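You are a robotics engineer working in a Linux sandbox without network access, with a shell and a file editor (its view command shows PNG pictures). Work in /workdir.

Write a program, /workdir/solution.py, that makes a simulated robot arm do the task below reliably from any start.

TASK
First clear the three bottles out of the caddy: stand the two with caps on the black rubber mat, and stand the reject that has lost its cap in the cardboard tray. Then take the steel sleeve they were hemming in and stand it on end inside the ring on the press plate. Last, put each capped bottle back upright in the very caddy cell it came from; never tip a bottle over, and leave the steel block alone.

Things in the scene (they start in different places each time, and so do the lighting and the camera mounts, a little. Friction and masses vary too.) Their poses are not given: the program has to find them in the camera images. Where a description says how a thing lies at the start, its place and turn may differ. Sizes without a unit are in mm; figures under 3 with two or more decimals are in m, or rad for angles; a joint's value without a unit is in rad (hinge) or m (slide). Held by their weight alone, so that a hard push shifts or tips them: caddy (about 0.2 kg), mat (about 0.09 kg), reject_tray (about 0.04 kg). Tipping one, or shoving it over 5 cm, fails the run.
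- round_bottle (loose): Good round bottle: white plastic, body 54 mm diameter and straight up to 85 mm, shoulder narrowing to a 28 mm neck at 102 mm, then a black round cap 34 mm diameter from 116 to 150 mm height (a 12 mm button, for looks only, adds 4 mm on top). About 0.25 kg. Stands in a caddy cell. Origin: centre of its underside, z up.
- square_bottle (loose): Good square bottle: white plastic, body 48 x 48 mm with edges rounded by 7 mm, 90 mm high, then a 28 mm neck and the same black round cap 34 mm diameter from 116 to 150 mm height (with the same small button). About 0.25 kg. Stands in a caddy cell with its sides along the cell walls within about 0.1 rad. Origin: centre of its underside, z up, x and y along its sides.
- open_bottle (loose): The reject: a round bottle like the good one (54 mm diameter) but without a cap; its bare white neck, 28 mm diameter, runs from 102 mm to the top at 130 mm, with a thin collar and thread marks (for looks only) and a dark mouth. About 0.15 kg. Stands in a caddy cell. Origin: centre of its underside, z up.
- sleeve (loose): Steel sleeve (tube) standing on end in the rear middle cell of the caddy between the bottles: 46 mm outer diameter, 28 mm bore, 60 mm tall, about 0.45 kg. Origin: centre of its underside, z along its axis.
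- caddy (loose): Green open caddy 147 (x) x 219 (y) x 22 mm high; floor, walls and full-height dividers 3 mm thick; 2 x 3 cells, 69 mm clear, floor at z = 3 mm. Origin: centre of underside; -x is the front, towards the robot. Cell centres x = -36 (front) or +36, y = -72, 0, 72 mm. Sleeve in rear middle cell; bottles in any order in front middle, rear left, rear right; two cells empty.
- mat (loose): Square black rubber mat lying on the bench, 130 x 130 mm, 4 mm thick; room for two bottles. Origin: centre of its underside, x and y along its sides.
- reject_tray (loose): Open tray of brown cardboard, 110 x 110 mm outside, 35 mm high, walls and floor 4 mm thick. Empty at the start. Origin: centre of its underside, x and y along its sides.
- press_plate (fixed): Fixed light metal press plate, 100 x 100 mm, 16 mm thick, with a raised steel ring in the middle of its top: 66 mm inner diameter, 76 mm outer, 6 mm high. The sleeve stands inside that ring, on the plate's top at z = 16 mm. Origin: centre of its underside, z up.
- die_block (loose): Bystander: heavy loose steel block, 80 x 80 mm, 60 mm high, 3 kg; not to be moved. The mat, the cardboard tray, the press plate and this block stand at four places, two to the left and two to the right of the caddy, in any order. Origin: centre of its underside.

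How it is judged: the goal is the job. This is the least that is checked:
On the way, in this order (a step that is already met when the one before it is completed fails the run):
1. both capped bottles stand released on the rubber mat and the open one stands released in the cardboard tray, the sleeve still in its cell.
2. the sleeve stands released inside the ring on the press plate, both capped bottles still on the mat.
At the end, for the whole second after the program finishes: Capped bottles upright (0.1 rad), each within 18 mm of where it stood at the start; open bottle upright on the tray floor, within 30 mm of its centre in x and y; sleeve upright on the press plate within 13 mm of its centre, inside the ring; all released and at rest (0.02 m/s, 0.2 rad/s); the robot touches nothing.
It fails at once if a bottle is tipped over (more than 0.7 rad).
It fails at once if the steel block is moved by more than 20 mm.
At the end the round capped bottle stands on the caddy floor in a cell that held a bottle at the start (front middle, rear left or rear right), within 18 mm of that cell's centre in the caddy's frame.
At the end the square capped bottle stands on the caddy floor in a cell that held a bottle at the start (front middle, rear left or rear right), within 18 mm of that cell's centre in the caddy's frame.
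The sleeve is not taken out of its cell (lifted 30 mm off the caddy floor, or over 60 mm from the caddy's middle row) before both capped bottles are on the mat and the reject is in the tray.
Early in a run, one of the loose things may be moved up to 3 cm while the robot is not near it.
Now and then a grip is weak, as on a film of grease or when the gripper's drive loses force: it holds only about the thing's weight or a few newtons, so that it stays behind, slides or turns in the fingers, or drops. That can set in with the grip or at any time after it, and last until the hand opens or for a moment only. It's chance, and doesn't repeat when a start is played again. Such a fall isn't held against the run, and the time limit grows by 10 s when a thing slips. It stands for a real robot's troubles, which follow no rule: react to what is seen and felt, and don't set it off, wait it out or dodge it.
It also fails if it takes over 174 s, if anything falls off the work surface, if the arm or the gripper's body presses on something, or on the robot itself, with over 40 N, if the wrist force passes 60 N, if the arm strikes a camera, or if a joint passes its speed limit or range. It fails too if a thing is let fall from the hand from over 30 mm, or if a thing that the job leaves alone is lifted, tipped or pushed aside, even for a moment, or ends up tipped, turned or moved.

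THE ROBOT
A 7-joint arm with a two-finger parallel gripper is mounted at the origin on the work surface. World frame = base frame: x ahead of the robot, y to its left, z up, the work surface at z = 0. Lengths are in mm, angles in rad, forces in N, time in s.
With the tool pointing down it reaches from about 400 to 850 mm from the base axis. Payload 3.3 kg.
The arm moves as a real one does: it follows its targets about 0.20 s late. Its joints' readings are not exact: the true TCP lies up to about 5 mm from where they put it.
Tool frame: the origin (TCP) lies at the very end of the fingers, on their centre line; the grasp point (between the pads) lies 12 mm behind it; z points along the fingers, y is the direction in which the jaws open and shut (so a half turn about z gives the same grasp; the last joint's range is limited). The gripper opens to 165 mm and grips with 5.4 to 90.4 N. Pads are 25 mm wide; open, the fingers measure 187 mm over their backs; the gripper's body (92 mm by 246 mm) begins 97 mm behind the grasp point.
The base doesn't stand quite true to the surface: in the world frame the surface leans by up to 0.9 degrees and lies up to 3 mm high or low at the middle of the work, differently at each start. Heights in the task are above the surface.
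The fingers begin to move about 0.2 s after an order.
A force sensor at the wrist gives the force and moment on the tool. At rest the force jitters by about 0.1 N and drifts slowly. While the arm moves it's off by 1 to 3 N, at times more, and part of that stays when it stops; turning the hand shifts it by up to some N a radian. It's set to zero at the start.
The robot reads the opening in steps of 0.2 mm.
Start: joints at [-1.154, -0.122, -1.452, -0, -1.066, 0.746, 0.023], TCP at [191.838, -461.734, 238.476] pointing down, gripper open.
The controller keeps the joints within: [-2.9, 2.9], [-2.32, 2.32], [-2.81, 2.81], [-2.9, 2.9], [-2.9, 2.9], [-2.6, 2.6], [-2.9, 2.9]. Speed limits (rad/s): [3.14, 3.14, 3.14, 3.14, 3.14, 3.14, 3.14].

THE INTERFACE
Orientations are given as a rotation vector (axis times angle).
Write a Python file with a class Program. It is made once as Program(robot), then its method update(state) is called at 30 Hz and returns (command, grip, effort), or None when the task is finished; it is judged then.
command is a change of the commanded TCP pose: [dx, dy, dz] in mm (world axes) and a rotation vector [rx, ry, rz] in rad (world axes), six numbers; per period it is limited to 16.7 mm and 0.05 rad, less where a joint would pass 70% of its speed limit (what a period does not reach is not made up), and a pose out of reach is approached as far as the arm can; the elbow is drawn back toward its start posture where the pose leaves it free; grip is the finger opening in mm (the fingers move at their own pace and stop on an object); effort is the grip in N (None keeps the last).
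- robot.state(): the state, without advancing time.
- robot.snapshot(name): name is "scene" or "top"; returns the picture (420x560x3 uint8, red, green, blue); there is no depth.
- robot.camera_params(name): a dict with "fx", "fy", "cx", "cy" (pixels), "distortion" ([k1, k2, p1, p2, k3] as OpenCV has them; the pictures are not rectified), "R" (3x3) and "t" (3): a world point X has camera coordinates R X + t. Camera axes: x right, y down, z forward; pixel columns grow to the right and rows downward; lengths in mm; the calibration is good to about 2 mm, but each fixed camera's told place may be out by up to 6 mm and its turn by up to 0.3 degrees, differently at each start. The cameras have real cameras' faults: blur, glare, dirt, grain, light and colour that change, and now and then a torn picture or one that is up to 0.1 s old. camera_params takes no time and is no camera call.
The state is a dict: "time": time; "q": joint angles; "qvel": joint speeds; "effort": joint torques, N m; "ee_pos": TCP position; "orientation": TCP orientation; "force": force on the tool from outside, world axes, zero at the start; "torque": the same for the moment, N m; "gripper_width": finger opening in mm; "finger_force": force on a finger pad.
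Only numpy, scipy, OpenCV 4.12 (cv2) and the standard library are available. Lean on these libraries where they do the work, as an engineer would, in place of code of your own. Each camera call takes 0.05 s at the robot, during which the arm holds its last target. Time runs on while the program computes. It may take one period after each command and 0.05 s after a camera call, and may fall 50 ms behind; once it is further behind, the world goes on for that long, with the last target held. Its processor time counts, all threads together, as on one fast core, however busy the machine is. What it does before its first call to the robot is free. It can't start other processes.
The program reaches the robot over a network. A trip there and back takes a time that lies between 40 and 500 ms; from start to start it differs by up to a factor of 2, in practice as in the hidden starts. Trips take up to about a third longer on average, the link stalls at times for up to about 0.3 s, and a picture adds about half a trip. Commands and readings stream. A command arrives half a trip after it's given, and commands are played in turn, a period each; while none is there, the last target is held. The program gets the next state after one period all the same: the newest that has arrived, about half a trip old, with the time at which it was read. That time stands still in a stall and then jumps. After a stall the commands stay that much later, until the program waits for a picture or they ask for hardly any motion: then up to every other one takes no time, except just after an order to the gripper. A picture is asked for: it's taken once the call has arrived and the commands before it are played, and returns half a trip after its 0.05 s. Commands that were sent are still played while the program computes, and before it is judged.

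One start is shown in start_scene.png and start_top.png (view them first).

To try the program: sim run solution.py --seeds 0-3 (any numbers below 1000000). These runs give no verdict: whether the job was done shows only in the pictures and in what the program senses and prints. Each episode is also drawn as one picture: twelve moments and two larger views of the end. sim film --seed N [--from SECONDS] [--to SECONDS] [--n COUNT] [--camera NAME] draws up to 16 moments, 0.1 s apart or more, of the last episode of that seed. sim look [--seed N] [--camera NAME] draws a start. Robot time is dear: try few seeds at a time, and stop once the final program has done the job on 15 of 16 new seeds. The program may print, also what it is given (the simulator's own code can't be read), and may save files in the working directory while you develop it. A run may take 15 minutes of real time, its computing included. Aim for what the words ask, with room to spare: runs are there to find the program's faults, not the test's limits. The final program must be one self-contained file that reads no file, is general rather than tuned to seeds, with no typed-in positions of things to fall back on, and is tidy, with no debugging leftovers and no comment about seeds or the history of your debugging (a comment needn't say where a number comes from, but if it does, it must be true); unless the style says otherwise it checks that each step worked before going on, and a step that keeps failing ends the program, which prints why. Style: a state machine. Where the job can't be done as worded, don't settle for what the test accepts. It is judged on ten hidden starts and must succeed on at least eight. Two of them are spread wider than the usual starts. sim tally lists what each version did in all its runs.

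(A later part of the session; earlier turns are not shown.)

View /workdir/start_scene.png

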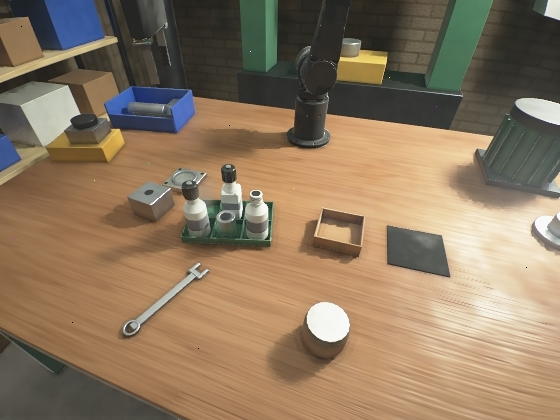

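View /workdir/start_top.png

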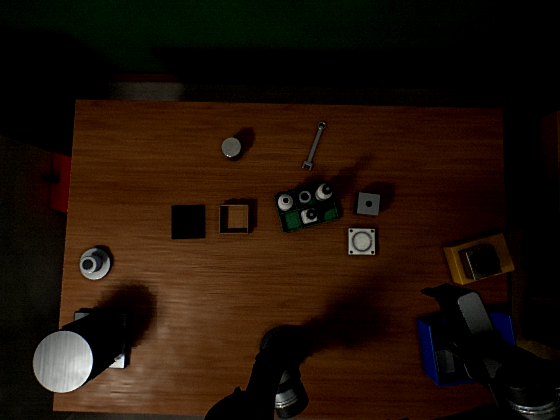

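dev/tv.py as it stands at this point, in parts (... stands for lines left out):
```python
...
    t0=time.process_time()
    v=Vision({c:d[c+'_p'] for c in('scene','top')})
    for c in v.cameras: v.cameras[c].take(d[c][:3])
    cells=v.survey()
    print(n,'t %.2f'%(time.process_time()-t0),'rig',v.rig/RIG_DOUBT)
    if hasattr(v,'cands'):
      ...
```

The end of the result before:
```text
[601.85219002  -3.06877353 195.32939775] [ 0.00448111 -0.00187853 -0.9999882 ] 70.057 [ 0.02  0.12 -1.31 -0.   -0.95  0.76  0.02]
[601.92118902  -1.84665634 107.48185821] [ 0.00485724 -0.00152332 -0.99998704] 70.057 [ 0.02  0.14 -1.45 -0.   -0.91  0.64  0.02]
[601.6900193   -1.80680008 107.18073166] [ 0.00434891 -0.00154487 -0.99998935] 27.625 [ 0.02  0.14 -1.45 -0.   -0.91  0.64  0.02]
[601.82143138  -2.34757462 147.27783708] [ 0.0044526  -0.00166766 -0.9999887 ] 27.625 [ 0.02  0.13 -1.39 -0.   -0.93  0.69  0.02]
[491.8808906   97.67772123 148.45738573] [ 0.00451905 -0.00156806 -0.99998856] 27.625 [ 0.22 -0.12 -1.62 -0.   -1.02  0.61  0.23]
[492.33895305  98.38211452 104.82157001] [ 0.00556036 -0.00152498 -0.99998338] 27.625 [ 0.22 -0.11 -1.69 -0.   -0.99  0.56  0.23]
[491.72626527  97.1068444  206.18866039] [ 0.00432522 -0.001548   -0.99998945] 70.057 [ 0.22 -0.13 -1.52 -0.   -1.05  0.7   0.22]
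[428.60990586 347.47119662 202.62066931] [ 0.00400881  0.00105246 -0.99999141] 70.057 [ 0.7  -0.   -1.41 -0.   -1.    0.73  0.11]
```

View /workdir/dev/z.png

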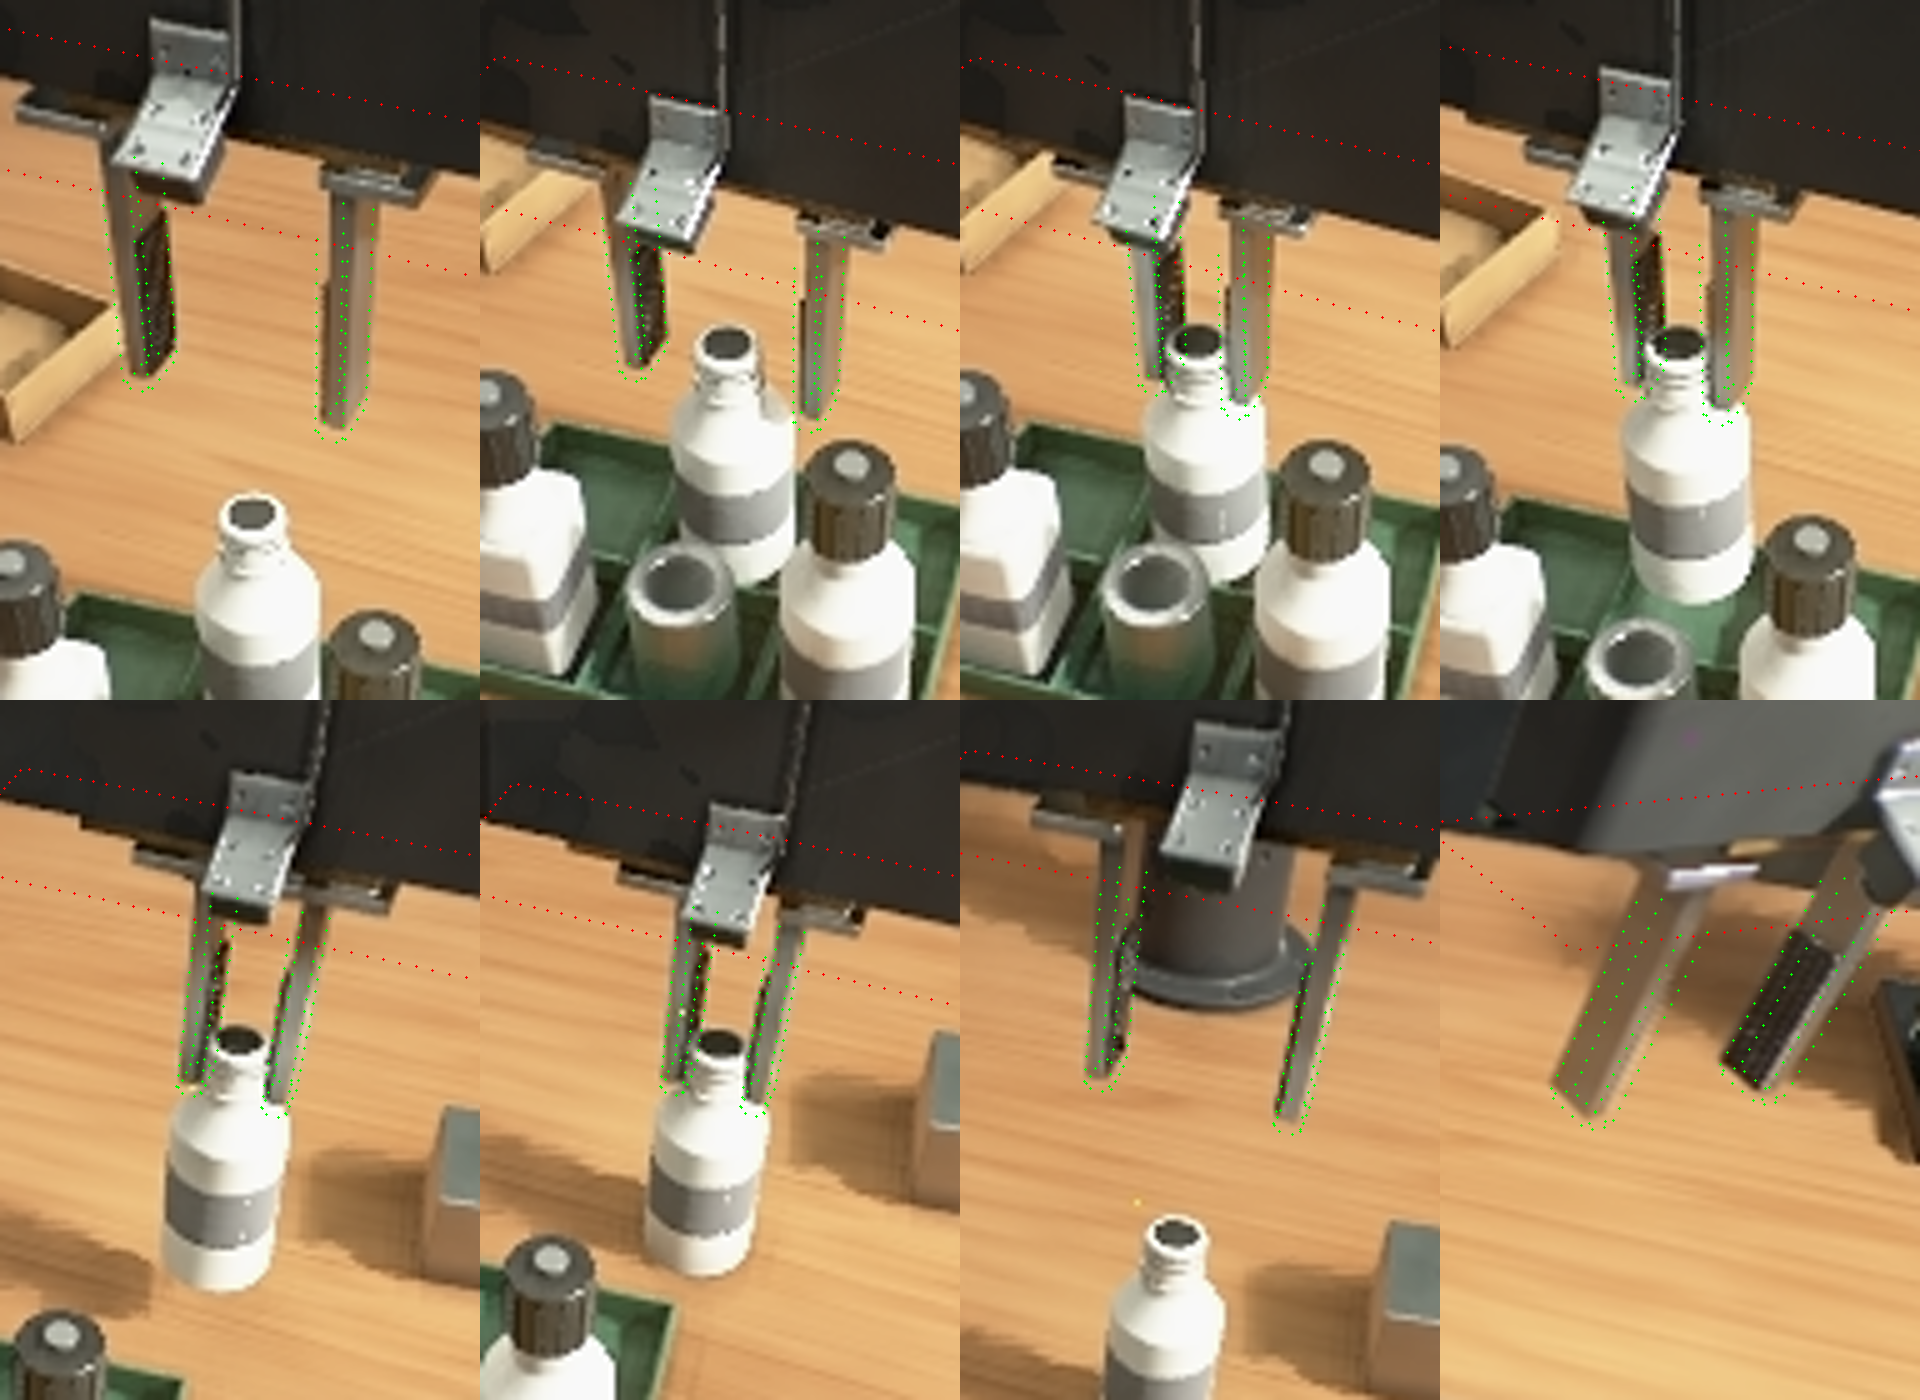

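```bash
cd /workdir; python3 - <<'E'
s=open('dev/vision.py').read()
s=s[s.index('# ---------------------------------------------------------------- shapes'):s.index('WORK_MIDDLE = np.array')]
head='''"""Clear three bottles from a caddy, stand the sleeve on the press plate, and put the capped bottles back.

Vision fits edge models of the things, and of the fingers, to the pictures of both cameras. A state machine
(class Program) moves one thing at a time: it carries it low, sets it down by feel, and looks to check each step.
Lengths are in mm, angles in rad, forces in N.
"""
import itertools
from collections import Counter, deque
from dataclasses import dataclass, field

import cv2
import numpy as np
from scipy import sparse
from scipy.optimize import least_squares
from scipy.sparse.csgraph import dijkstra
from scipy.spatial.transform import Rotation

cv2.setNumThreads(1)

RATE = 30                   # control periods a second
TRAVEL_HEIGHT = 195         # of the empty hand's TCP, clear of every bottle
CARRY_HEIGHT = 32           # least height of a carried thing's underside
CARRY_CLEARANCE = 11        # over whatever it passes
TRAVEL_SPEED, APPROACH_SPEED, CARRY_SPEED, TOUCH_SPEED = 320, 90, 130, 16
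TURN_SPEED = 0.9
GRIP_EFFORT = 40
TOUCH_FORCE = 3.0           # rise in the upward force that tells of a touchdown
BUMP_FORCE = 10.0           # change in force that tells of a collision
SEEN = 0.27                 # least edge support of a thing that is taken as seen
UPRIGHT = 0.09              # most lean of a thing that is taken as standing
MAX_TRIES = 5               # of one step, before the program gives up

# For each thing that is moved: its width where it is gripped, and the TCP's height above its underside.
GRIPS = {"round": (34, 123), "square": (34, 123), "open": (28, 108), "sleeve": (46, 34)}
FLOORS = {"caddy": 3, "mat": 4, "tray": 4, "plate": 16}
BOTTLES = ("round", "square", "open")
STATIONS = ("mat", "tray", "plate", "block")
BOTTLE_CELLS = ((-36, 0), (36, 72), (36, -72))
SLEEVE_CELL = (36, 0)

# A plan of the bench, on which things are looked for and routes are laid.
PLAN_STEP = 3.0
PLAN_X, PLAN_Y = np.arange(120, 960, PLAN_STEP), np.arange(-690, 691, PLAN_STEP)
PLAN_XY = np.stack(np.meshgrid(PLAN_X, PLAN_Y, indexing="ij"), axis=-1)
PLAN_RADIUS = np.linalg.norm(PLAN_XY, axis=-1)
WORK_AREA = (PLAN_RADIUS > 330) & (PLAN_RADIUS < 880) & (PLAN_XY[..., 0] > 200) & (np.abs(PLAN_XY[..., 1]) < 620)
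WORK_MIDDLE = np.array([550.0, 0, 0])
ROUTE_XY = PLAN_XY[::2, ::2]

# Standard deviations of each camera's turn and place, then of the bench's lean and height.
RIG_DOUBT = np.array(2 * (3 * [0.0025] + 3 * [3.0]) + [0.008, 0.008, 1.8])

# Ways in which a fit may move a thing, as rows of arguments to Thing.moved.
SLIDE_AND_TURN = np.diag([10, 10, 0.2, 0, 0, 0])[:3]
RISE = np.array([[0, 0, 0, 4.0, 0, 0]])
LEAN = np.diag([0, 0, 0, 0, 0.1, 0.1])[4:]

UP = np.array([0, 0, 1.0])
POINTING_DOWN = np.diag([1.0, -1, -1])


'''
def cut(s,a,b,new=''):
    i=s.index(a); j=s.index(b,i); return s[:i]+new+s[j:]
s=cut(s,'BOTTLES = (','@dataclass\nclass Thing','''

def hand_shape(opening):
    """The hand, with its origin at the TCP, z up and the jaws along y."""
    middle = opening / 2 + 5.5
    finger = np.vstack([rectangle(12.5, 5.5, 0, 2.0), posts(12.5, 5.5, 0, 55)])
    return Shape((70, 123), 420, np.vstack([finger + (0, y, 0, 0, 0, 0) for y in (-middle, middle)]),
                 [box(12.5, 5.5, 0, 109, y=y) for y in (-middle, middle)]
                 + [box(35, 123, 105, 225), box(70, 18, 109, 150), cylinder(50, 225, 420)])


# Generous bounds of the wrist and forearm, with the origin at the TCP and x away from the base.
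FOREARM = Shape((900, 170), 560, np.zeros((0, 6)), [box(110, 135, 300, 520, x=-30, y=25),
                                                    box(400, 60, 380, 560, x=-450, y=50)])


''')
s=s.replace('''def rectangle(hx, hy, z):''','''def rectangle(hx, hy, z, step=6.0):''').replace('line(corners[i - 1], corners[i])','line(corners[i - 1], corners[i], step)')
s=cut(s,'PLAN_STEP = 3.0','def edge_field')
s=s.replace('''def line(a, b''','''def wrap(angle, period=2 * np.pi):
    return (angle + period / 2) % period - period / 2


def bearing(v):
    return np.arctan2(v[1], v[0])


def line(a, b''')
s=s.replace('''    @property
    def rot(self):''','''    @classmethod
    def from_pose(cls, shape, pos, rot):
        thing = cls(shape, pos, 0.0, unit(rot[:2, 2]) * np.arccos(min(rot[2, 2], 1)))
        thing.yaw = bearing(thing.rot.T @ rot[:, 0])
        return thing

    @property
    def tilt(self):
        return np.linalg.norm(self.lean)

    @property
    def rot(self):''').replace("# x and y of the thing's z axis","# angle and direction in which its z axis leans")
s=s.replace('''        if np.linalg.norm(np.cross(middle - start, unit(ray)), axis=1).min() > np.hypot.reduce(self.shape.half + (middle[2],)) + grow:
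''','''        passing = np.linalg.norm(np.cross(middle - start, unit(ray)), axis=1)
        if not (passing < np.linalg.norm(middle + (*self.shape.half, 0)) + 2 * grow).any():
''')
s=s.replace('''    def take(self, frames):
''','''    def take(self, frames):
        """Take in three frames; their median is free of a torn one and has less grain."""
''')
s=s.replace('''    def plan_view(self''','''    def across(self, point):
        """Two unit vectors across the line of sight to a point: the level one, then the rising one."""
        ray = unit(point - self.eye)
        level = unit(np.cross(ray, UP))
        return np.array([level, np.cross(level, ray)])

    def plan_view(self''')
s=cut(s,'def score(','def match_edges','''def score(cameras, thing, others):
    """Mean edge support of a thing where it is, from about 0 (not there) to 0.8."""
    total, count = 0.0, 0
    for camera in cameras:
        edges = thing.visible_edges(camera.eye, others)
        if len(edges):
            total += edge_support(camera, thing, edges, np.zeros((1, 3))).sum()
            count += len(edges)
    return total / max(count, 25)


def disc(reach, step=2.0, axes=np.eye(3)[:2]):
    """A grid of shifts within a reach, in the plane of two axes."""
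    span = np.arange(-(reach // step), reach // step + 1) * step
    return np.array([(a, b) for a in span for b in span if np.hypot(a, b) <= reach + 0.1]) @ axes


def search(cameras, thing, others, shifts, turn=0.0):
    """The best supported pose among the shifts and within a turn of the given pose."""
    step = 3.5 / np.hypot(*thing.shape.half)
    turns = [0.0] if thing.shape.round else np.arange(-(turn // step), turn // step + 1) * step
    support = np.zeros((len(turns), len(shifts)))
    for camera in cameras:
        edges = thing.visible_edges(camera.eye, others)
        if len(edges):
            support += [edge_support(camera, thing.moved(dyaw=t), edges, shifts).sum(axis=1) for t in turns]
    i, j = np.unravel_index(support.argmax(), support.shape)
    return Thing(thing.shape, thing.pos + shifts[j], thing.yaw + turns[i], thing.lean) if support.any() else thing


''')
s=cut(s,'def refine(','def filter_turned','''def shifting(directions):
    """The ways to move a thing along the given directions."""
    return np.array([(x, y, 0, z, 0, 0) for x, y, z in directions]) * 10


def refine(cameras, thing, others, ways=SLIDE_AND_TURN):
    """The pose that fits the pictures' edges best, by least squares, moving the thing only in the given ways."""
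    if thing.shape.round:
        ways = ways[ways[:, 2] == 0]
    x = np.zeros(len(ways))
    for window in (2.0, 1.5, 1.25):
        matches = [match_edges(camera, thing.moved(*x @ ways), others, window) for camera in cameras]

        def errors(x):
            moved = thing.moved(*x @ ways)
            return np.concatenate([edge_errors(c, moved, m) for c, m in zip(cameras, matches)] + [0.3 * x])

        x = least_squares(errors, x, loss="soft_l1", f_scale=0.3, max_nfev=4).x
    return thing.moved(*x @ ways)


''')
s=s.replace('caddy, [], 22, 0.2)','caddy, [], disc(24), 0.2)').replace('others, 12, 0.1), others)','others, disc(12)), others)').replace('sleeve, others, 14)','sleeve, others, disc(14))').replace('known, 6, 0.1)','known, disc(6), 0.1)')
s=s.replace('        self.fits = fits\n','').replace('        self.cands = candidates\n','')
s=s.replace('''        self.things = {}
        self.set_rig(np.zeros(15))

    def set_rig''','''        self.things = {}
        self.arm = []               # the hand and forearm, which hide things
        self.sightings = []         # of the fingers: (place, directions seen in, offset from the arm's reading)
        self.clutter = np.zeros(ROUTE_XY.shape[:2], bool)
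        self.set_rig(np.zeros(15))

    def set_rig''')
s=s.replace("if key != name]\n","if key != name] + self.arm\n")
s=s[:s.index('    def survey(self)')]
s+='''    def find_clutter(self):
        """Mark where something stands that is neither bare wood nor one of the known things."""
        clutter = np.ones(ROUTE_XY.shape[:2], bool)
        for camera in self.cameras.values():
            r, _, b = cv2.split(cv2.blur(camera.plan_view(camera.picture, 10), (3, 3))[::2, ::2])
            warmth = (r - b) / (r + b + 10)
            clutter &= warmth < 0.45 * np.median(warmth[WORK_AREA[::2, ::2]])
        for thing in self.things.values():
            points = np.insert(ROUTE_XY[clutter], 2, 10, axis=1)
            known = thing.distance(points) < 15
            for camera in self.cameras.values():
                known |= thing.hides(points, camera.eye, 8)
            clutter[clutter] = ~known
        self.clutter = cv2.morphologyEx(np.uint8(clutter), cv2.MORPH_OPEN, np.ones((3, 3))) > 0

    def survey(self):
        """Find everything afresh. Returns the cell of each bottle and the things that aren't clearly seen."""
        self.things = {}
        self.set_rig(np.zeros(15))
        self.find_caddy()
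        cells = self.find_contents()
        self.adjust(lambda camera, name: self.things[name])
        self.find_stations()
        for _ in range(2):
            self.adjust(lambda camera, name: self.things[name])
        self.find_clutter()
        return cells, [name for name in self.things if not self.showing(name, self.cameras.values())]

    def showing(self, name, cameras, thing=None):
        """The cameras that clearly show a thing at its known pose, or at the given one."""
        return [camera for camera in cameras if score([camera], thing or self.things[name], self.others(name)) > SEEN]

    def floor_under(self, pos):
        return max([0] + [z for name, z in FLOORS.items() if self.things[name].distance(pos) < 0])

    def track(self, name, cameras, needed=False):
        """Follow a standing thing that may have shifted. Returns whether it was seen."""
        thing, others = self.things[name], self.others(name)
        cameras = [camera for camera in cameras if len(thing.visible_edges(camera.eye, others))
                   > 0.3 * len(thing.visible_edges(camera.eye, []))]
        here = score(cameras, thing, others)
        if not needed and (here > 0.45 or not cameras):
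            return bool(cameras)
        found = search(cameras, thing, others, disc(36, 3.0), 0.2)
        if self.showing(name, cameras, found):
            found = refine(self.showing(name, cameras, found), found, others)
        shift = np.linalg.norm(found.pos - thing.pos)
        if not self.showing(name, cameras, found) or (shift > 4 and score(cameras, found, others) < here + 0.08):
            return here > SEEN
        if name == "caddy" and shift > 4:
            for key in GRIPS:
                content = self.things[key]
                if thing.distance(content.pos) < 0 and content.pos[2] < 10:
                    self.things[key] = Thing(content.shape, found.point(*thing.local(content.pos)),
                                             content.yaw + found.yaw - thing.yaw, content.lean)
        self.things[name] = found
        return True

    def find_fallen(self, name, near):
        """Look for a thing that got away near a place; it may have come to lean on something."""
        cameras, others = list(self.cameras.values()), self.others(name)
        shape, yaw = SHAPES[name], self.things[name].yaw
        leans = [np.zeros(2)] + [tilt * rot_z(a)[:2, 0] for tilt in (0.17, 0.35) for a in np.arange(8) * np.pi / 4]
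        options = []
        for lean in leans:
            thing = Thing(shape, near * (1, 1, 0) + UP * shape.half[0] * np.linalg.norm(lean), yaw, lean)
            shifts = disc(100, 4.0)
            shifts[:, 2] = np.max([z * (self.things[key].distance(thing.pos + shifts) < 0)
                                   for key, z in FLOORS.items()], axis=0)
            for key in GRIPS.keys() - {name}:
                shifts = shifts[self.things[key].distance(thing.pos + shifts) > 15]
            thing = search(cameras, thing, self.arm, shifts)
            options.append((score(cameras, thing, others), thing))
        fits = []
        for _, thing in sorted(options, key=lambda option: -option[0])[:3] + options[:1]:
            thing = search(cameras, thing, others, disc(4), np.pi / 4)
            for _ in range(2):
                thing = refine(cameras, thing, others, np.vstack([SLIDE_AND_TURN, RISE, LEAN]))
            fits.append((score(cameras, thing, others), thing))
        support, thing = max(fits, key=lambda fit: fit[0])
        if support < SEEN + 0.05:
            return False
        if thing.tilt < UPRIGHT and thing.pos[2] < self.floor_under(thing.pos) + 5:
            standing = Thing(shape, np.append(thing.point(0, 0, shape.height / 2)[:2], self.floor_under(thing.pos)),
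                             thing.yaw)
            thing = refine(cameras, standing, others)
        self.things[name] = thing
        return True

    def find_held(self, name):
        """Measure how a held thing lies, as it may have slid or turned. Returns the slide, or None if unseen."""
        cameras, others, expected = [self.cameras["scene"]], self.others(name), self.things[name]
        level, rising = cameras[0].across(expected.pos)
        shifts = np.array([a * level + z * UP for a in np.arange(-6, 7, 1.5) for z in np.arange(-36, 7, 1.5)])
        thing = search(cameras, expected, self.arm, shifts)
        slide = expected.pos[2] - thing.pos[2]
        ways = shifting([level, UP if slide > 5 else rising])
        thing = refine(cameras, thing if slide > 5 else expected.moved(*level[:2] * (level @ (thing.pos - expected.pos))),
                       others, ways)
        leaning = refine(cameras, refine(cameras, thing, others, np.vstack([ways, LEAN])), others, np.vstack([ways, LEAN]))
        if np.linalg.norm(leaning.lean - thing.lean) > 0.06 and \\
                score(cameras, leaning, others) > score(cameras, thing, others) + 0.05:
            thing = leaning
        if not self.showing(name, cameras, thing):
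            return None
        self.things[name] = thing
        return slide

    def sight_fingers(self, offset):
        """Note how far the fingers are seen from the arm's reading; `offset` is what is allowed for already."""
        camera, hand = self.cameras["scene"], self.arm[0]
        axes = camera.across(hand.pos)
        others = list(self.things.values())
        others = [thing for thing in others if thing.point(0, 0, thing.shape.height)[2] > hand.pos[2]]
        found = search([camera], hand, others, disc(8 if self.sightings else 14, 1.0, axes))
        found = refine([camera], found, others, shifting(axes))
        if score([camera], found, others) > SEEN:
            self.sightings.append((hand.pos, axes, offset + found.pos - hand.pos))

    def hand_offset(self, pos):
        """Where the hand is seen, less where the arm reads it to be; sightings count more the nearer they are."""
        rows, values = [np.eye(3) / 4], [np.zeros(3)]
        for place, axes, offset in self.sightings:
            doubt = np.hypot(1.0, 0.008 * np.linalg.norm(place - pos))
            rows.append(axes / doubt)
            values.append(axes @ offset / doubt)
        return np.linalg.lstsq(np.vstack(rows), np.concatenate(values), rcond=None)[0]


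'''
open('solution.py','w').write(head+s)
E
cat >> solution.py <<'E'
# ---------------------------------------------------------------- routes

def footprint_radius(thing):
    return thing.shape.half[0] * (1 if thing.shape.round else 1.3)


def plan_route(thing, goal, others, clutter):
    """A level route for a carried thing: round what is tall, and little over what is low."""
    radius = footprint_radius(thing)

    def crowding(gap):
        return np.clip(1 - gap / 22, 0, 3) ** 2

    cost = 1 + 15 * crowding(2 * PLAN_STEP * cv2.distanceTransform(np.uint8(~clutter), cv2.DIST_L2, 3) - radius)
    reach = PLAN_RADIUS[::2, ::2]
    cost += np.maximum(np.maximum(410 - reach, reach - 800), 0) / 5
    for other in others:
        gap = other.distance(ROUTE_XY) - radius
        if other.shape.height > 40:
            cost += 40 * crowding(gap)
        else:
            cost += other.shape.height / 8 * np.clip(1 - gap / 15, 0, 1)
    index = np.arange(cost.size).reshape(cost.shape)
    steps = [(i, j) for i in (0, 1, 2) for j in range(-2, 3) if np.gcd(i, j) == 1 and (i, j) > (0, 0)]
    tails = np.tile(index[2:-2, 2:-2].ravel(), (len(steps), 1))
    heads = tails + np.array([[i * cost.shape[1] + j] for i, j in steps])
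    weights = (cost.ravel()[tails] + cost.ravel()[heads]) * np.linalg.norm(steps, axis=1)[:, None]
    graph = sparse.csr_matrix((weights.ravel(), (tails.ravel(), heads.ravel())), shape=(cost.size, cost.size))
    points = ROUTE_XY.reshape(-1, 2)
    first, last = (np.linalg.norm(points - p[:2], axis=1).argmin() for p in (thing.pos, goal))
    onward = dijkstra(graph, directed=False, indices=last, return_predecessors=True)[1]
    nodes = [first]
    while onward[nodes[-1]] >= 0:
        nodes.append(onward[nodes[-1]])
    return np.vstack([thing.pos[:2], points[nodes[1:-1]], goal[:2]])


def route_height(thing, route, others):
    """How high the thing's underside must be to clear everything along a route."""
    radius = footprint_radius(thing)
    tops = [other.pos[2] + other.shape.height for other in others
            if other.distance(route).min() < radius + (2 if other.shape.height > 40 else 7)]
    return max([CARRY_HEIGHT] + [top + CARRY_CLEARANCE for top in tops])


def clear_yaw(thing, grip, others, preferred):
    """The hand's yaw near the preferred one at which its fingers and body keep clear, gripping a thing."""
    width, height = grip
    tcp = thing.point(0, 0, height)
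    parts = ((Shape((13, width / 2 + 28), 0, None, []), 0), (Shape((70, 123), 0, None, []), 105))

    def cost(yaw):
        total = 8 * abs(yaw - preferred)
        for (part, bottom), other in itertools.product(parts, others):
            top = other.point(0, 0, other.shape.height)
            if top[2] > tcp[2] + bottom - 8:
                radius = 17 if tcp[2] + bottom > 100 else other.shape.half[0]
                total += 3 * max(0, 15 + radius - Thing(part, tcp, yaw).distance(top))
        return total + 100 * (abs(wrap(yaw - np.pi - bearing(tcp))) > 2.4)

    return min(preferred + np.linspace(-1.6, 1.6, 33), key=cost)


# ---------------------------------------------------------------- arm

class Trouble(Exception):
    """Something felt that ends the present motion."""


class Arm:
    """Motions in the world frame, as generators of one command a period."""

    def __init__(self):
        self.state = None
        self.pos = self.rot = None          # the commanded pose
        self.opening = 165.0
        self.held_width = None
        self.recent = deque(maxlen=4)

    def read(self, state):
        if self.state is None or state["time"] > self.state["time"]:
            self.recent.append(state)
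        self.state = state
        if self.pos is None:
            self.pos, self.rot = self.pose()

    def pose(self):
        return np.array(self.state["ee_pos"]), Rotation.from_rotvec(self.state["orientation"])

    def force(self):
        return np.mean([state["force"] for state in self.recent], axis=0)

    def step(self, shift=np.zeros(3), turn=np.zeros(3)):
        if self.held_width and self.state["gripper_width"] < self.held_width - 4:
            raise Trouble("it slipped out of the fingers")
        self.pos, self.rot = self.pos + shift, Rotation.from_rotvec(turn) * self.rot
        return np.concatenate([shift, turn])

    def wait(self, seconds):
        for _ in range(round(seconds * RATE)):
            yield self.step()

    def settle(self):
        """Wait for the arm to come to rest, then command from where it is."""
        yield from self.wait(0.25)
        for _ in range(2 * RATE):
            first, last = self.recent[0], self.recent[-1]
            speed = np.linalg.norm(last["ee_pos"] - first["ee_pos"]) / max(last["time"] - first["time"], 1e-3)
            if speed < 3 and np.linalg.norm(last["ee_pos"] - self.pos) < 8:
                break
            yield self.step()
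        self.pos, self.rot = self.pose()

    def follow(self, points, rot=None, speed=APPROACH_SPEED, guard=BUMP_FORCE):
        """Move smoothly through the points while turning to the orientation."""
        points = np.vstack([self.pos, points])
        along = np.append(0, np.linalg.norm(np.diff(points, axis=0), axis=1).cumsum())
        turn = np.zeros(3) if rot is None else (rot * self.rot.inv()).as_rotvec()
        count = int(RATE * max(along[-1] / speed, np.linalg.norm(turn) / TURN_SPEED)) + 1
        places = np.linspace(0, along[-1], count + 1)
        shifts = np.diff([np.interp(places, along, axis) for axis in points.T], axis=1)
        window = np.hanning(int(8 + speed / 25))[1:-1]
        steps = np.vstack([shifts, np.outer(turn / count, np.ones(count))])
        rest = self.force()
        for step in np.transpose([np.convolve(row, window / window.sum()) for row in steps]):
            if np.linalg.norm(self.force() - rest) > guard:
                yield from self.back_off()
                raise Trouble("the hand ran into something")
            yield self.step(step[:3], step[3:])

    def back_off(self):
        """Take the command back to where the arm has got to, so that it stops pressing."""
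        gap = self.pose()[0] - self.pos
        count = int(np.linalg.norm(gap) / 12) + 1
        for _ in range(count):
            yield self.step(gap / count)

    def touch_down(self, lowest):
        """Sink until the load is borne or the TCP is at the lowest height. Returns the height it got to."""
        rest = self.force()[2]
        while self.state["force"][2] - rest < TOUCH_FORCE and self.pose()[0][2] > lowest + 1:
            # The command is never far below the arm, which bounds the force however late the readings are.
            yield self.step(-UP * np.clip(self.pos[2] - max(self.pose()[0][2] - 6.5, lowest), 0, TOUCH_SPEED / RATE))
            rest += 0.05 * (self.state["force"][2] - rest)
        height = self.pose()[0][2]
        yield self.step(UP * (height - self.pos[2]))
        return height

    def close(self, width):
        """Close gently on a thing of that width. Returns whether it is held firmly."""
        while self.opening > width - 4:
            self.opening -= 2
            yield self.step()
        self.opening = 0
        for _ in range(RATE):
            yield self.step()
            if min(state["finger_force"] for state in self.recent) > 0.7 * GRIP_EFFORT:
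                return abs(self.state["gripper_width"] - width) < 3
        return False

    def open(self, opening):
        self.held_width = None
        self.opening = opening
        for _ in range(2 * RATE):
            yield self.step()
            if self.state["gripper_width"] > opening - 3:
                break


# ---------------------------------------------------------------- the job

class Program:
    """The state machine. Each state is a generator of commands that returns the next state."""

    def __init__(self, robot):
        self.robot = robot
        self.arm = Arm()
        self.vision = Vision({name: robot.camera_params(name) for name in ("scene", "top")})
        self.offset = np.zeros(3)           # where the hand is seen, less where the arm reads it to be
        self.cells = {}                     # where each bottle came from
        self.stages = []                    # what is left to do: lists of (thing, station)
        self.name = self.station = None     # the move under way
        self.in_hand = None                 # pose of the held thing in the hand's frame
        self.tries = Counter()
        self.commands = self.run()

    def update(self, state):
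        self.arm.read(state)
        command = next(self.commands, None)
        return None if command is None else (command, self.arm.opening, GRIP_EFFORT)

    def run(self):
        state = self.survey
        while state:
            try:
                state = yield from state()
            except Trouble as trouble:
                state = self.retry(self.recover, str(trouble))

    def retry(self, state, reason):
        """The state to go on in after a failed step, or the last state if the step keeps failing."""
        self.tries[self.name, self.station] += 1
        step = f"{self.name} to {self.station}" if self.name else "survey"
        if self.tries[self.name, self.station] > MAX_TRIES:
            print(f"Giving up on {step}: {reason}.")
            return self.give_up
        print(f"{self.arm.state['time']:.1f} s, {step}: {reason}; trying again.")
        return state

    # ---- states

    def survey(self):
        """Find everything and lay out the job."""
        yield from self.arm.wait(0.1)
        self.take_pictures("scene", "top")
        self.cells, unseen = self.vision.survey()
        if unseen:
            return self.retry(self.survey, "can't find the " + ", ".join(unseen))
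        front_first = sorted(BOTTLES, key=self.cells.get)
        self.stages = [[(name, "tray" if name == "open" else "mat") for name in front_first],
                       [("sleeve", "plate")],
                       [(name, "caddy") for name in reversed(front_first) if name != "open"]]
        return self.choose

    def choose(self):
        """Take up the first move of the present stage that isn't seen to be done."""
        yield self.arm.step()
        while self.stages:
            for self.name, self.station in self.stages[0]:
                if not self.is_placed(self.name, self.station):
                    return self.approach
            self.stages.pop(0)
        print(f"Job done in {self.arm.state['time']:.1f} s.")
        return None

    def approach(self):
        """Hover over the thing, and measure both it and the fingers."""
        self.arm.opening = GRIPS[self.name][0] + 32
        hand = self.grip_pose()
        yield from self.travel(hand)
        self.look(("scene", "top"), fingers=True)
        if not self.vision.track(self.name, self.vision.cameras.values(), needed=True):
            return self.retry(self.recover, "it isn't where it was")
        return self.grasp

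    def grasp(self):
        """Go down round the thing and close on it."""
        thing, width = self.thing, GRIPS[self.name][0]
        hand = self.grip_pose()
        self.offset = self.vision.hand_offset(hand.pos)
        above = hand.point(0, 0, TRAVEL_HEIGHT - 10 - hand.pos[2])
        yield from self.move([above], hand.rot)
        yield from self.move([hand.pos], hand.rot)
        yield from self.arm.settle()
        if not (yield from self.arm.close(width)):
            yield from self.let_go()
            return self.retry(self.approach, "the grip isn't firm")
        self.arm.held_width = width
        hand = self.hand()
        self.in_hand = hand.local(thing.pos) * (1, 0, 1), hand.rot.T @ thing.rot
        return self.lift

    def lift(self):
        """Raise the thing and see that it came along."""
        start = self.held()
        yield from self.carry_along(self.route()[:1], height=self.leg_height(self.outer_leg()))
        slide = self.check_held()
        if slide is None:
            return self.retry(self.recover, "it isn't seen in the hand")
        if slide > 8:
            yield from self.arm.touch_down(self.arm.pos[2] - (self.thing.pos[2] - start.pos[2]) - 5)
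            return self.retry(self.recover, f"it slid {slide:.0f} mm in the fingers")
        return self.carry

    def carry(self):
        """Carry the thing to just short of the station."""
        leg = self.outer_leg()
        if len(leg) > 3:
            yield from self.carry_along(leg, self.leg_height(leg), self.goal())
            if self.check_held() is None:
                return self.retry(self.recover, "it isn't seen in the hand")
        return self.place

    def place(self):
        """Carry the thing over its spot and set it down by feel."""
        route, goal = self.route(), self.goal()
        yield from self.carry_along(route, self.leg_height(route), goal)
        expected = self.arm.pos[2] - (self.held().pos[2] - goal.pos[2])
        reached = yield from self.arm.touch_down(expected - 9)
        if reached > expected + 9:
            yield from self.arm.follow([self.arm.pos + 6 * UP], guard=np.inf)
            yield from self.arm.settle()
            if self.check_held() is None:
                return self.retry(self.recover, "it isn't seen in the hand")
            return self.retry(self.place, f"it touched {reached - expected:.0f} mm too high")
        return self.release

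    def release(self):
        """Let go, rise, and see that the thing stands where it should."""
        yield from self.arm.wait(0.2)
        thing = self.held()
        self.vision.things[self.name] = Thing(thing.shape, np.append(thing.pos[:2], FLOORS[self.station]), thing.yaw)
        yield from self.let_go()
        self.look(("scene",), fingers=True)
        scene = [self.vision.cameras["scene"]]
        seen = self.vision.track(self.name, scene, needed=True)
        fit = refine(scene, self.thing, self.vision.others(self.name), np.vstack([SLIDE_AND_TURN, LEAN]))
        if not seen or fit.tilt > UPRIGHT or not self.is_placed(self.name, self.station):
            return self.retry(self.recover, "it doesn't stand where it should")
        return self.choose

    def recover(self):
        """Let go of the thing, draw the arm out of the cameras' way and find it again."""
        near = (self.held() if self.in_hand else self.thing).pos
        self.arm.held_width = None
        yield from self.arm.back_off()
        yield from self.arm.settle()
        yield from self.let_go()
        side = bearing(near) + (0.7 if bearing(near) < -0.3 else -0.7)
        yield from self.travel(Thing(None, rot_z(side) @ (450, 0, 0), np.pi + side))
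        self.look(("scene", "top"))
        if not self.vision.find_fallen(self.name, near):
            return self.retry(self.recover, "it can't be found standing")
        return self.choose

    def give_up(self):
        """Set down whatever is held and draw the hand clear."""
        self.arm.held_width = None
        if self.in_hand:
            yield from self.arm.touch_down(self.arm.pos[2] - self.held().pos[2])
        if self.name:
            yield from self.let_go()
        return None

    # ---- where things are and belong

    @property
    def thing(self):
        return self.vision.things[self.name]

    def obstacles(self):
        return [thing for name, thing in self.vision.things.items() if name != self.name]

    def hand(self):
        """The hand in the bench frame."""
        pos, rot = self.arm.pose()
        vision = self.vision
        return Thing.from_pose(hand_shape(self.arm.state["gripper_width"]),
                               (pos - vision.bench_t) @ vision.bench_R + self.offset,
                               vision.bench_R.T @ rot.as_matrix() @ POINTING_DOWN)

    def held(self):
        hand = self.hand()
        return Thing.from_pose(self.thing.shape, hand.point(*self.in_hand[0]), hand.rot @ self.in_hand[1])

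    def is_placed(self, name, station):
        thing = self.vision.things[name]
        off = self.vision.things[station].local(thing.pos)[:2] - (self.cells[name] if station == "caddy" else 0)
        inside = np.linalg.norm(off) < 10 if station == "plate" else \
            np.abs(off).max() < {"mat": 40, "tray": 24, "caddy": 12}[station]
        return inside and thing.tilt < UPRIGHT and abs(thing.pos[2] - FLOORS[station]) < 3

    def goal(self):
        """The pose in which the held thing is to stand."""
        thing, station = self.thing, self.vision.things[self.station]
        spot = self.cells[self.name] if self.station == "caddy" else (0, 0)
        if self.station == "mat":
            spot = self.mat_spot()
        goal = Thing(thing.shape, station.point(*spot, FLOORS[self.station]), thing.yaw)
        if self.station == "caddy" and not thing.shape.round:
            goal.yaw += wrap(station.yaw - thing.yaw, np.pi / 2)
        elif self.station == "plate":
            yaw = self.hand().yaw
            goal.yaw += clear_yaw(goal, GRIPS[self.name], self.obstacles(), yaw) - yaw
        return goal

    def mat_spot(self):
        """A corner of the mat: away from the other bottle, or else the far end of the diagonal across the view."""
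        things = self.vision.things
        mat, partner = things["mat"], things["square" if self.name == "round" else "round"]
        corners = list(itertools.product((-27, 27), repeat=2))
        if mat.distance(partner.pos) < 0:
            return max(corners, key=lambda corner: partner.distance(mat.point(*corner)))
        across = self.vision.cameras["scene"].across(mat.pos)[0]
        across *= np.sign(across @ (mat.pos - things["caddy"].pos))
        return max(corners, key=lambda corner: across @ mat.point(*corner))

    def grip_pose(self):
        """The hand's pose to grip the thing: along its axis, with the jaws across the view if there is room."""
        thing, grip = self.thing, GRIPS[self.name]
        view = bearing(self.vision.cameras["scene"].eye - thing.pos)
        if thing.tilt > UPRIGHT:
            view = wrap(bearing(thing.lean), np.pi)
        yaw = clear_yaw(thing, grip, self.obstacles(), np.pi + view)
        return Thing(None, thing.point(0, 0, grip[1]), yaw, thing.lean)

    def route(self):
        return plan_route(self.held(), self.goal().pos, self.obstacles(), self.vision.clutter)

    def outer_leg(self):
        """The part of the route before the thing comes over the station."""
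        route = self.route()
        over = self.vision.things[self.station].distance(route) < footprint_radius(self.thing) + 10
        return route[:max(over.argmax(), 1)]

    def leg_height(self, leg):
        return route_height(self.thing, leg, self.obstacles())

    # ---- looking

    def take_pictures(self, *names):
        for name in names:
            self.vision.cameras[name].take([self.robot.snapshot(name) for _ in range(3)])

    def look(self, names, fingers=False):
        """Take pictures and follow whatever has shifted, other than the thing being moved."""
        vision = self.vision
        self.take_pictures(*names)
        hand = self.hand()
        vision.arm = [hand, Thing(FOREARM, hand.pos, bearing(hand.pos))]
        if fingers:
            vision.sight_fingers(self.offset)
        cameras = [vision.cameras[name] for name in names]
        for name in vision.things:
            if name != self.name:
                vision.track(name, cameras, needed=name in (self.station, "caddy"))

    def check_held(self):
        """Look at the held thing and note how it lies in the hand. Returns its slide, or None if unseen."""
        self.vision.things[self.name] = self.held()
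        self.look(("scene",))
        slide = self.vision.find_held(self.name)
        hand = self.hand()
        self.in_hand = hand.local(self.thing.pos), hand.rot.T @ self.thing.rot
        return slide

    # ---- moving, in the bench frame

    def move(self, points, rot=None, speed=APPROACH_SPEED, guard=BUMP_FORCE):
        vision = self.vision
        turn = None if rot is None else Rotation.from_matrix(vision.bench_R @ rot @ POINTING_DOWN)
        yield from self.arm.follow((np.array(points) - self.offset) @ vision.bench_R.T + vision.bench_t,
                                   turn, speed, guard)

    def travel(self, goal):
        """Swing the empty hand round the base to hover over a pose."""
        start, end = ((bearing(p), np.hypot(*p[:2]), z) for p, z in
                      ((self.hand().pos, self.hand().pos[2]), (goal.pos, TRAVEL_HEIGHT)))
        points = [rot_z(angle) @ (radius, 0, z) for angle, radius, z in np.linspace(start, end, 12)[1:]]
        yield from self.move(points, rot_z(goal.yaw), TRAVEL_SPEED, 2 * BUMP_FORCE)
        yield from self.arm.settle()

    def carry_along(self, route, height, goal=None):
        """Raise the held thing to a height, then carry it upright along a route, turning it to the goal's yaw."""
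        start = self.held()
        pos, rot = self.in_hand
        upright = rot_z(start.yaw) @ rot.T
        if start.pos[2] < height - 2 or len(route) == 1:
            lifted = np.append(start.pos[:2], max(height, start.pos[2]))
            yield from self.move([lifted - self.hand().rot @ pos], guard=2 * BUMP_FORCE)
            if start.tilt > UPRIGHT:
                yield from self.move([lifted - upright @ pos], upright)
        if len(route) > 1:
            final = rot_z(goal.yaw) @ rot.T
            shares = np.linspace(0, wrap(goal.yaw - start.yaw), len(route))
            points = [np.append(xy, height) - rot_z(turn) @ upright @ pos for xy, turn in zip(route, shares)]
            yield from self.move(points[1:], final, CARRY_SPEED)
        yield from self.arm.settle()

    def let_go(self):
        """Open the fingers and rise to the travel height."""
        self.in_hand = None
        yield from self.arm.open(GRIPS[self.name][0] + 32)
        pos = self.hand().pos
        yield from self.move([np.append(pos[:2], max(pos[2], TRAVEL_HEIGHT))], speed=2 * APPROACH_SPEED, guard=np.inf)
        yield from self.arm.settle()
E
cat > dev/wrap.py <<'E'

import pickle as _pk, glob as _gl
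_P=Program
np.set_printoptions(precision=1,suppress=True,linewidth=200)
class Program(_P):
    def __init__(s,robot):
        s.log=[]; s.pics=[]; s.tag=''; s.ev=[]
        for n in 'survey choose approach grasp lift carry place release recover give_up'.split():
            def mk(n,f):
                def g():
                    s.tag=n[:4]+(':'+s.name[:2] if s.name else '')
                    r=yield from f()
                    s.after(n); return r
                return g
            setattr(s,n,mk(n,getattr(s,n)))
        _P.__init__(s,robot)
        s.cp={c:robot.camera_params(c) for c in('scene','top')}
        td=s.arm.touch_down
        def t2(low):
            h=yield from td(low); s.td=h-low-9; return h
        s.arm.touch_down=t2
        fh=s.vision.find_held
        def f2(name):
            a=s.thing; r=fh(name); b=s.thing
            s.ev.append('held(%s d%s tilt%.2f sc%.2f)'%(r if r is None else round(r),b.pos-a.pos,b.tilt,score([s.vision.cameras['scene']],b,s.vision.others(name)))); return r
        s.vision.find_held=f2
    def snapstate(s):
        if s.pics and s.pics[-1]['things'] is None:
            s.pics[-1].update(things={k:(t.pos,t.yaw,t.lean) for k,t in s.vision.things.items()},rig=s.vision.rig,arm=[(t.pos,t.yaw,t.lean) for t in s.vision.arm],sight=list(s.vision.sightings),clutter=s.vision.clutter)
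    def after(s,n):
        v=s.vision
        if n=='approach': s.ev.append('%.0fs %s>%s e%s n%d'%(s.arm.state['time'],s.name,s.station,v.hand_offset(s.thing.pos+100*UP),len(v.sightings)))
        if n=='release':
            off=v.things[s.station].local(s.thing.pos)[:2]-(s.cells[s.name] if s.station=='caddy' else 0)
            print(' '.join(s.ev),'td%.1f off%s sc%.2f'%(s.td,off,score([v.cameras['scene']],s.thing,v.others(s.name)))); s.ev=[]
        if n=='recover': print(' '.join(s.ev),'FOUND',s.thing.pos,s.thing.lean.round(2).tolist(),'sc%.2f'%score(v.cameras.values(),s.thing,v.others(s.name))); s.ev=[]
    def take_pictures(s,*names):
        s.snapstate(); d={}
        for n in names:
            d[n]=[s.robot.snapshot(n) for _ in range(3)]; s.vision.cameras[n].take(d[n])
        s.pics.append(dict(fr=d,st=dict(s.arm.state),tag=s.tag,things=None,name=s.name,before={k:(t.pos,t.yaw,t.lean) for k,t in s.vision.things.items()}))
    def dump(s):
        n=len(_gl.glob('/workdir/dev/runs/*.pkl')); print('log',n)
        _pk.dump((s.log,s.pics,s.cp),open('/workdir/dev/runs/%03d.pkl'%n,'wb'))
    def update(s,st):
        try: r=_P.update(s,st)
        except Exception: s.dump(); raise
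        s.snapstate(); s.log.append((dict(st),s.arm.pos.copy(),s.tag,s.arm.opening))
        if r is None: s.dump()
        return r
    def __del__(s): pass
E
mkdir -p dev/runs; cat > dev/go.sh <<'E'
cd /workdir; cat solution.py dev/wrap.py > dev/logged.py; sim run dev/logged.py --seeds $1
E
sed -i 's/cells=v.survey()/cells,un=v.survey(); print(un)/' dev/tv.py; M=solution python3 dev/tv.py 0 11 && sh dev/go.sh 0
```

```text
[]
0 t 4.58 rig [-0.4  0.3  0.2 -0.4  0.7  1.5 -0.5 -0.6 -0.8  0.4 -0.7  0.8  0.3  1.5 -1.4]
    caddy 0.55/0.46 [-2.1  1.8] round 0.58/0.51 [ 0.2 -0.3] square 0.54/0.45 [ 0.8 -0.8] open 0.58/0.48 [1.3 2.1] sleeve 0.65/0.69 [ 0.  -0.8] mat 0.78/0.81 [ 0.8 -0.6] tray 0.52/0.39 [-1.3 -3. ] plate 0.46/0.49 [ 2.2 -3.2] block 0.55/0.56 [-0.7  0.9]
[]
11 t 4.29 rig [-0.2 -0.8 -0.  -0.5 -0.1  0.4 -0.3 -0.1  0.5  0.5  0.1  0.4 -1.  -0.6 -0.5]
    caddy 0.49/0.56 [-1.4  1.2] round 0.56/0.54 [-0.9 -0.7] square 0.44/0.49 [-0.2  0.6] open 0.54/0.56 [-1.1 -0.9] sleeve 0.63/0.64 [-0.2 -0.7] mat 0.78/0.81 [0.4 0.2] tray 0.51/0.51 [ 0.6 -0.8] plate 0.54/0.26 [0.4 0.2] block 0.60/0.31 [-0.3  0.4]
seed 0: stopped at 123.48 s: the program stopped with an error, or used up its computing time (123.48 s, 6.52 s of it while the program computed)
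  peaks (forces smoothed over 0.04 s; joint_speed as a share of its limit): {'wrist_N': 16.05, 'joint_speed': 0.29}
  printed:
    Traceback (most recent call last):
      File "/workdir/dev/logged.py", line 1195, in update
        if r is None: s.dump()
                      ~~~~~~^^
      File "/workdir/dev/logged.py", line 1190, in dump
        _pk.dump((s.log,s.pics,s.cp),open('/workdir/dev/runs/%03d.pkl'%n,'wb'))
        ~~~~~~~~^^^^^^^^^^^^^^^^^^^^^^^^^^^^^^^^^^^^^^^^^^^^^^^^^^^^^^^^^^^^^^^
    OSError: [Errno 27] File too large
    5s open>tray e[-0.5 -1.8  2. ] n1 held(-2 d[-0.6  0.3  0.5] tilt0.00 sc0.52) held(2 d[ 1.7  2.3 -0.9] tilt0.00 sc0.47) td-1.9 off[ 4.4 -5.5] sc0.52
    28s round>mat e[-1.6 -2.   2. ] n3 held(0 d[-0.6  0.7  0.1] tilt0.00 sc0.58) held(2 d[ 0.9  2.4 -0.5] tilt0.00 sc0.43) td-1.8 off[29.  25.3] sc0.54
    49s square>mat e[-2.2 -2.6  1.6] n5 held(0 d[-0.5 -0.9  0.8] tilt0.00 sc0.34) held(2 d[ 0.1  1.1 -0.1] tilt0.00 sc0.35) td-0.4 off[-27.3 -26.6] sc0.47
    67s sleeve>plate e[-2.4 -2.6  1.4] n7 held(0 d[-0.8  0.7  0.4] tilt0.00 sc0.48) held(2 d[-0.2  1.5 -1.1] tilt0.00 sc0.47) td-0.1 off[ 0.4 -1. ] sc0.43
    87s square>caddy e[-2.9 -3.4  1.1] n9 held(0 d[-0.4 -1.4  0.3] tilt0.00 sc0.44) held(2 d[ 0.9 -0.7 -0.5] tilt0.00 sc0.33) td0.8 off[-0.9 -0.9] sc0.41
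    105s round>caddy e[-2.9 -3.5  1.2] n11 held(0 d[-0.1 -0.1  0.1] tilt0.00 sc0.53) held(-2 d[-0.5 -0.7  0.9] tilt0.00 sc0.50) td2.6 off[-3.4 -4.3] sc0.47
    Job done in 123.5 s.
    log 0
seed 0 drawn, picture: /workdir/pics/film_14_0.png
1 run
```

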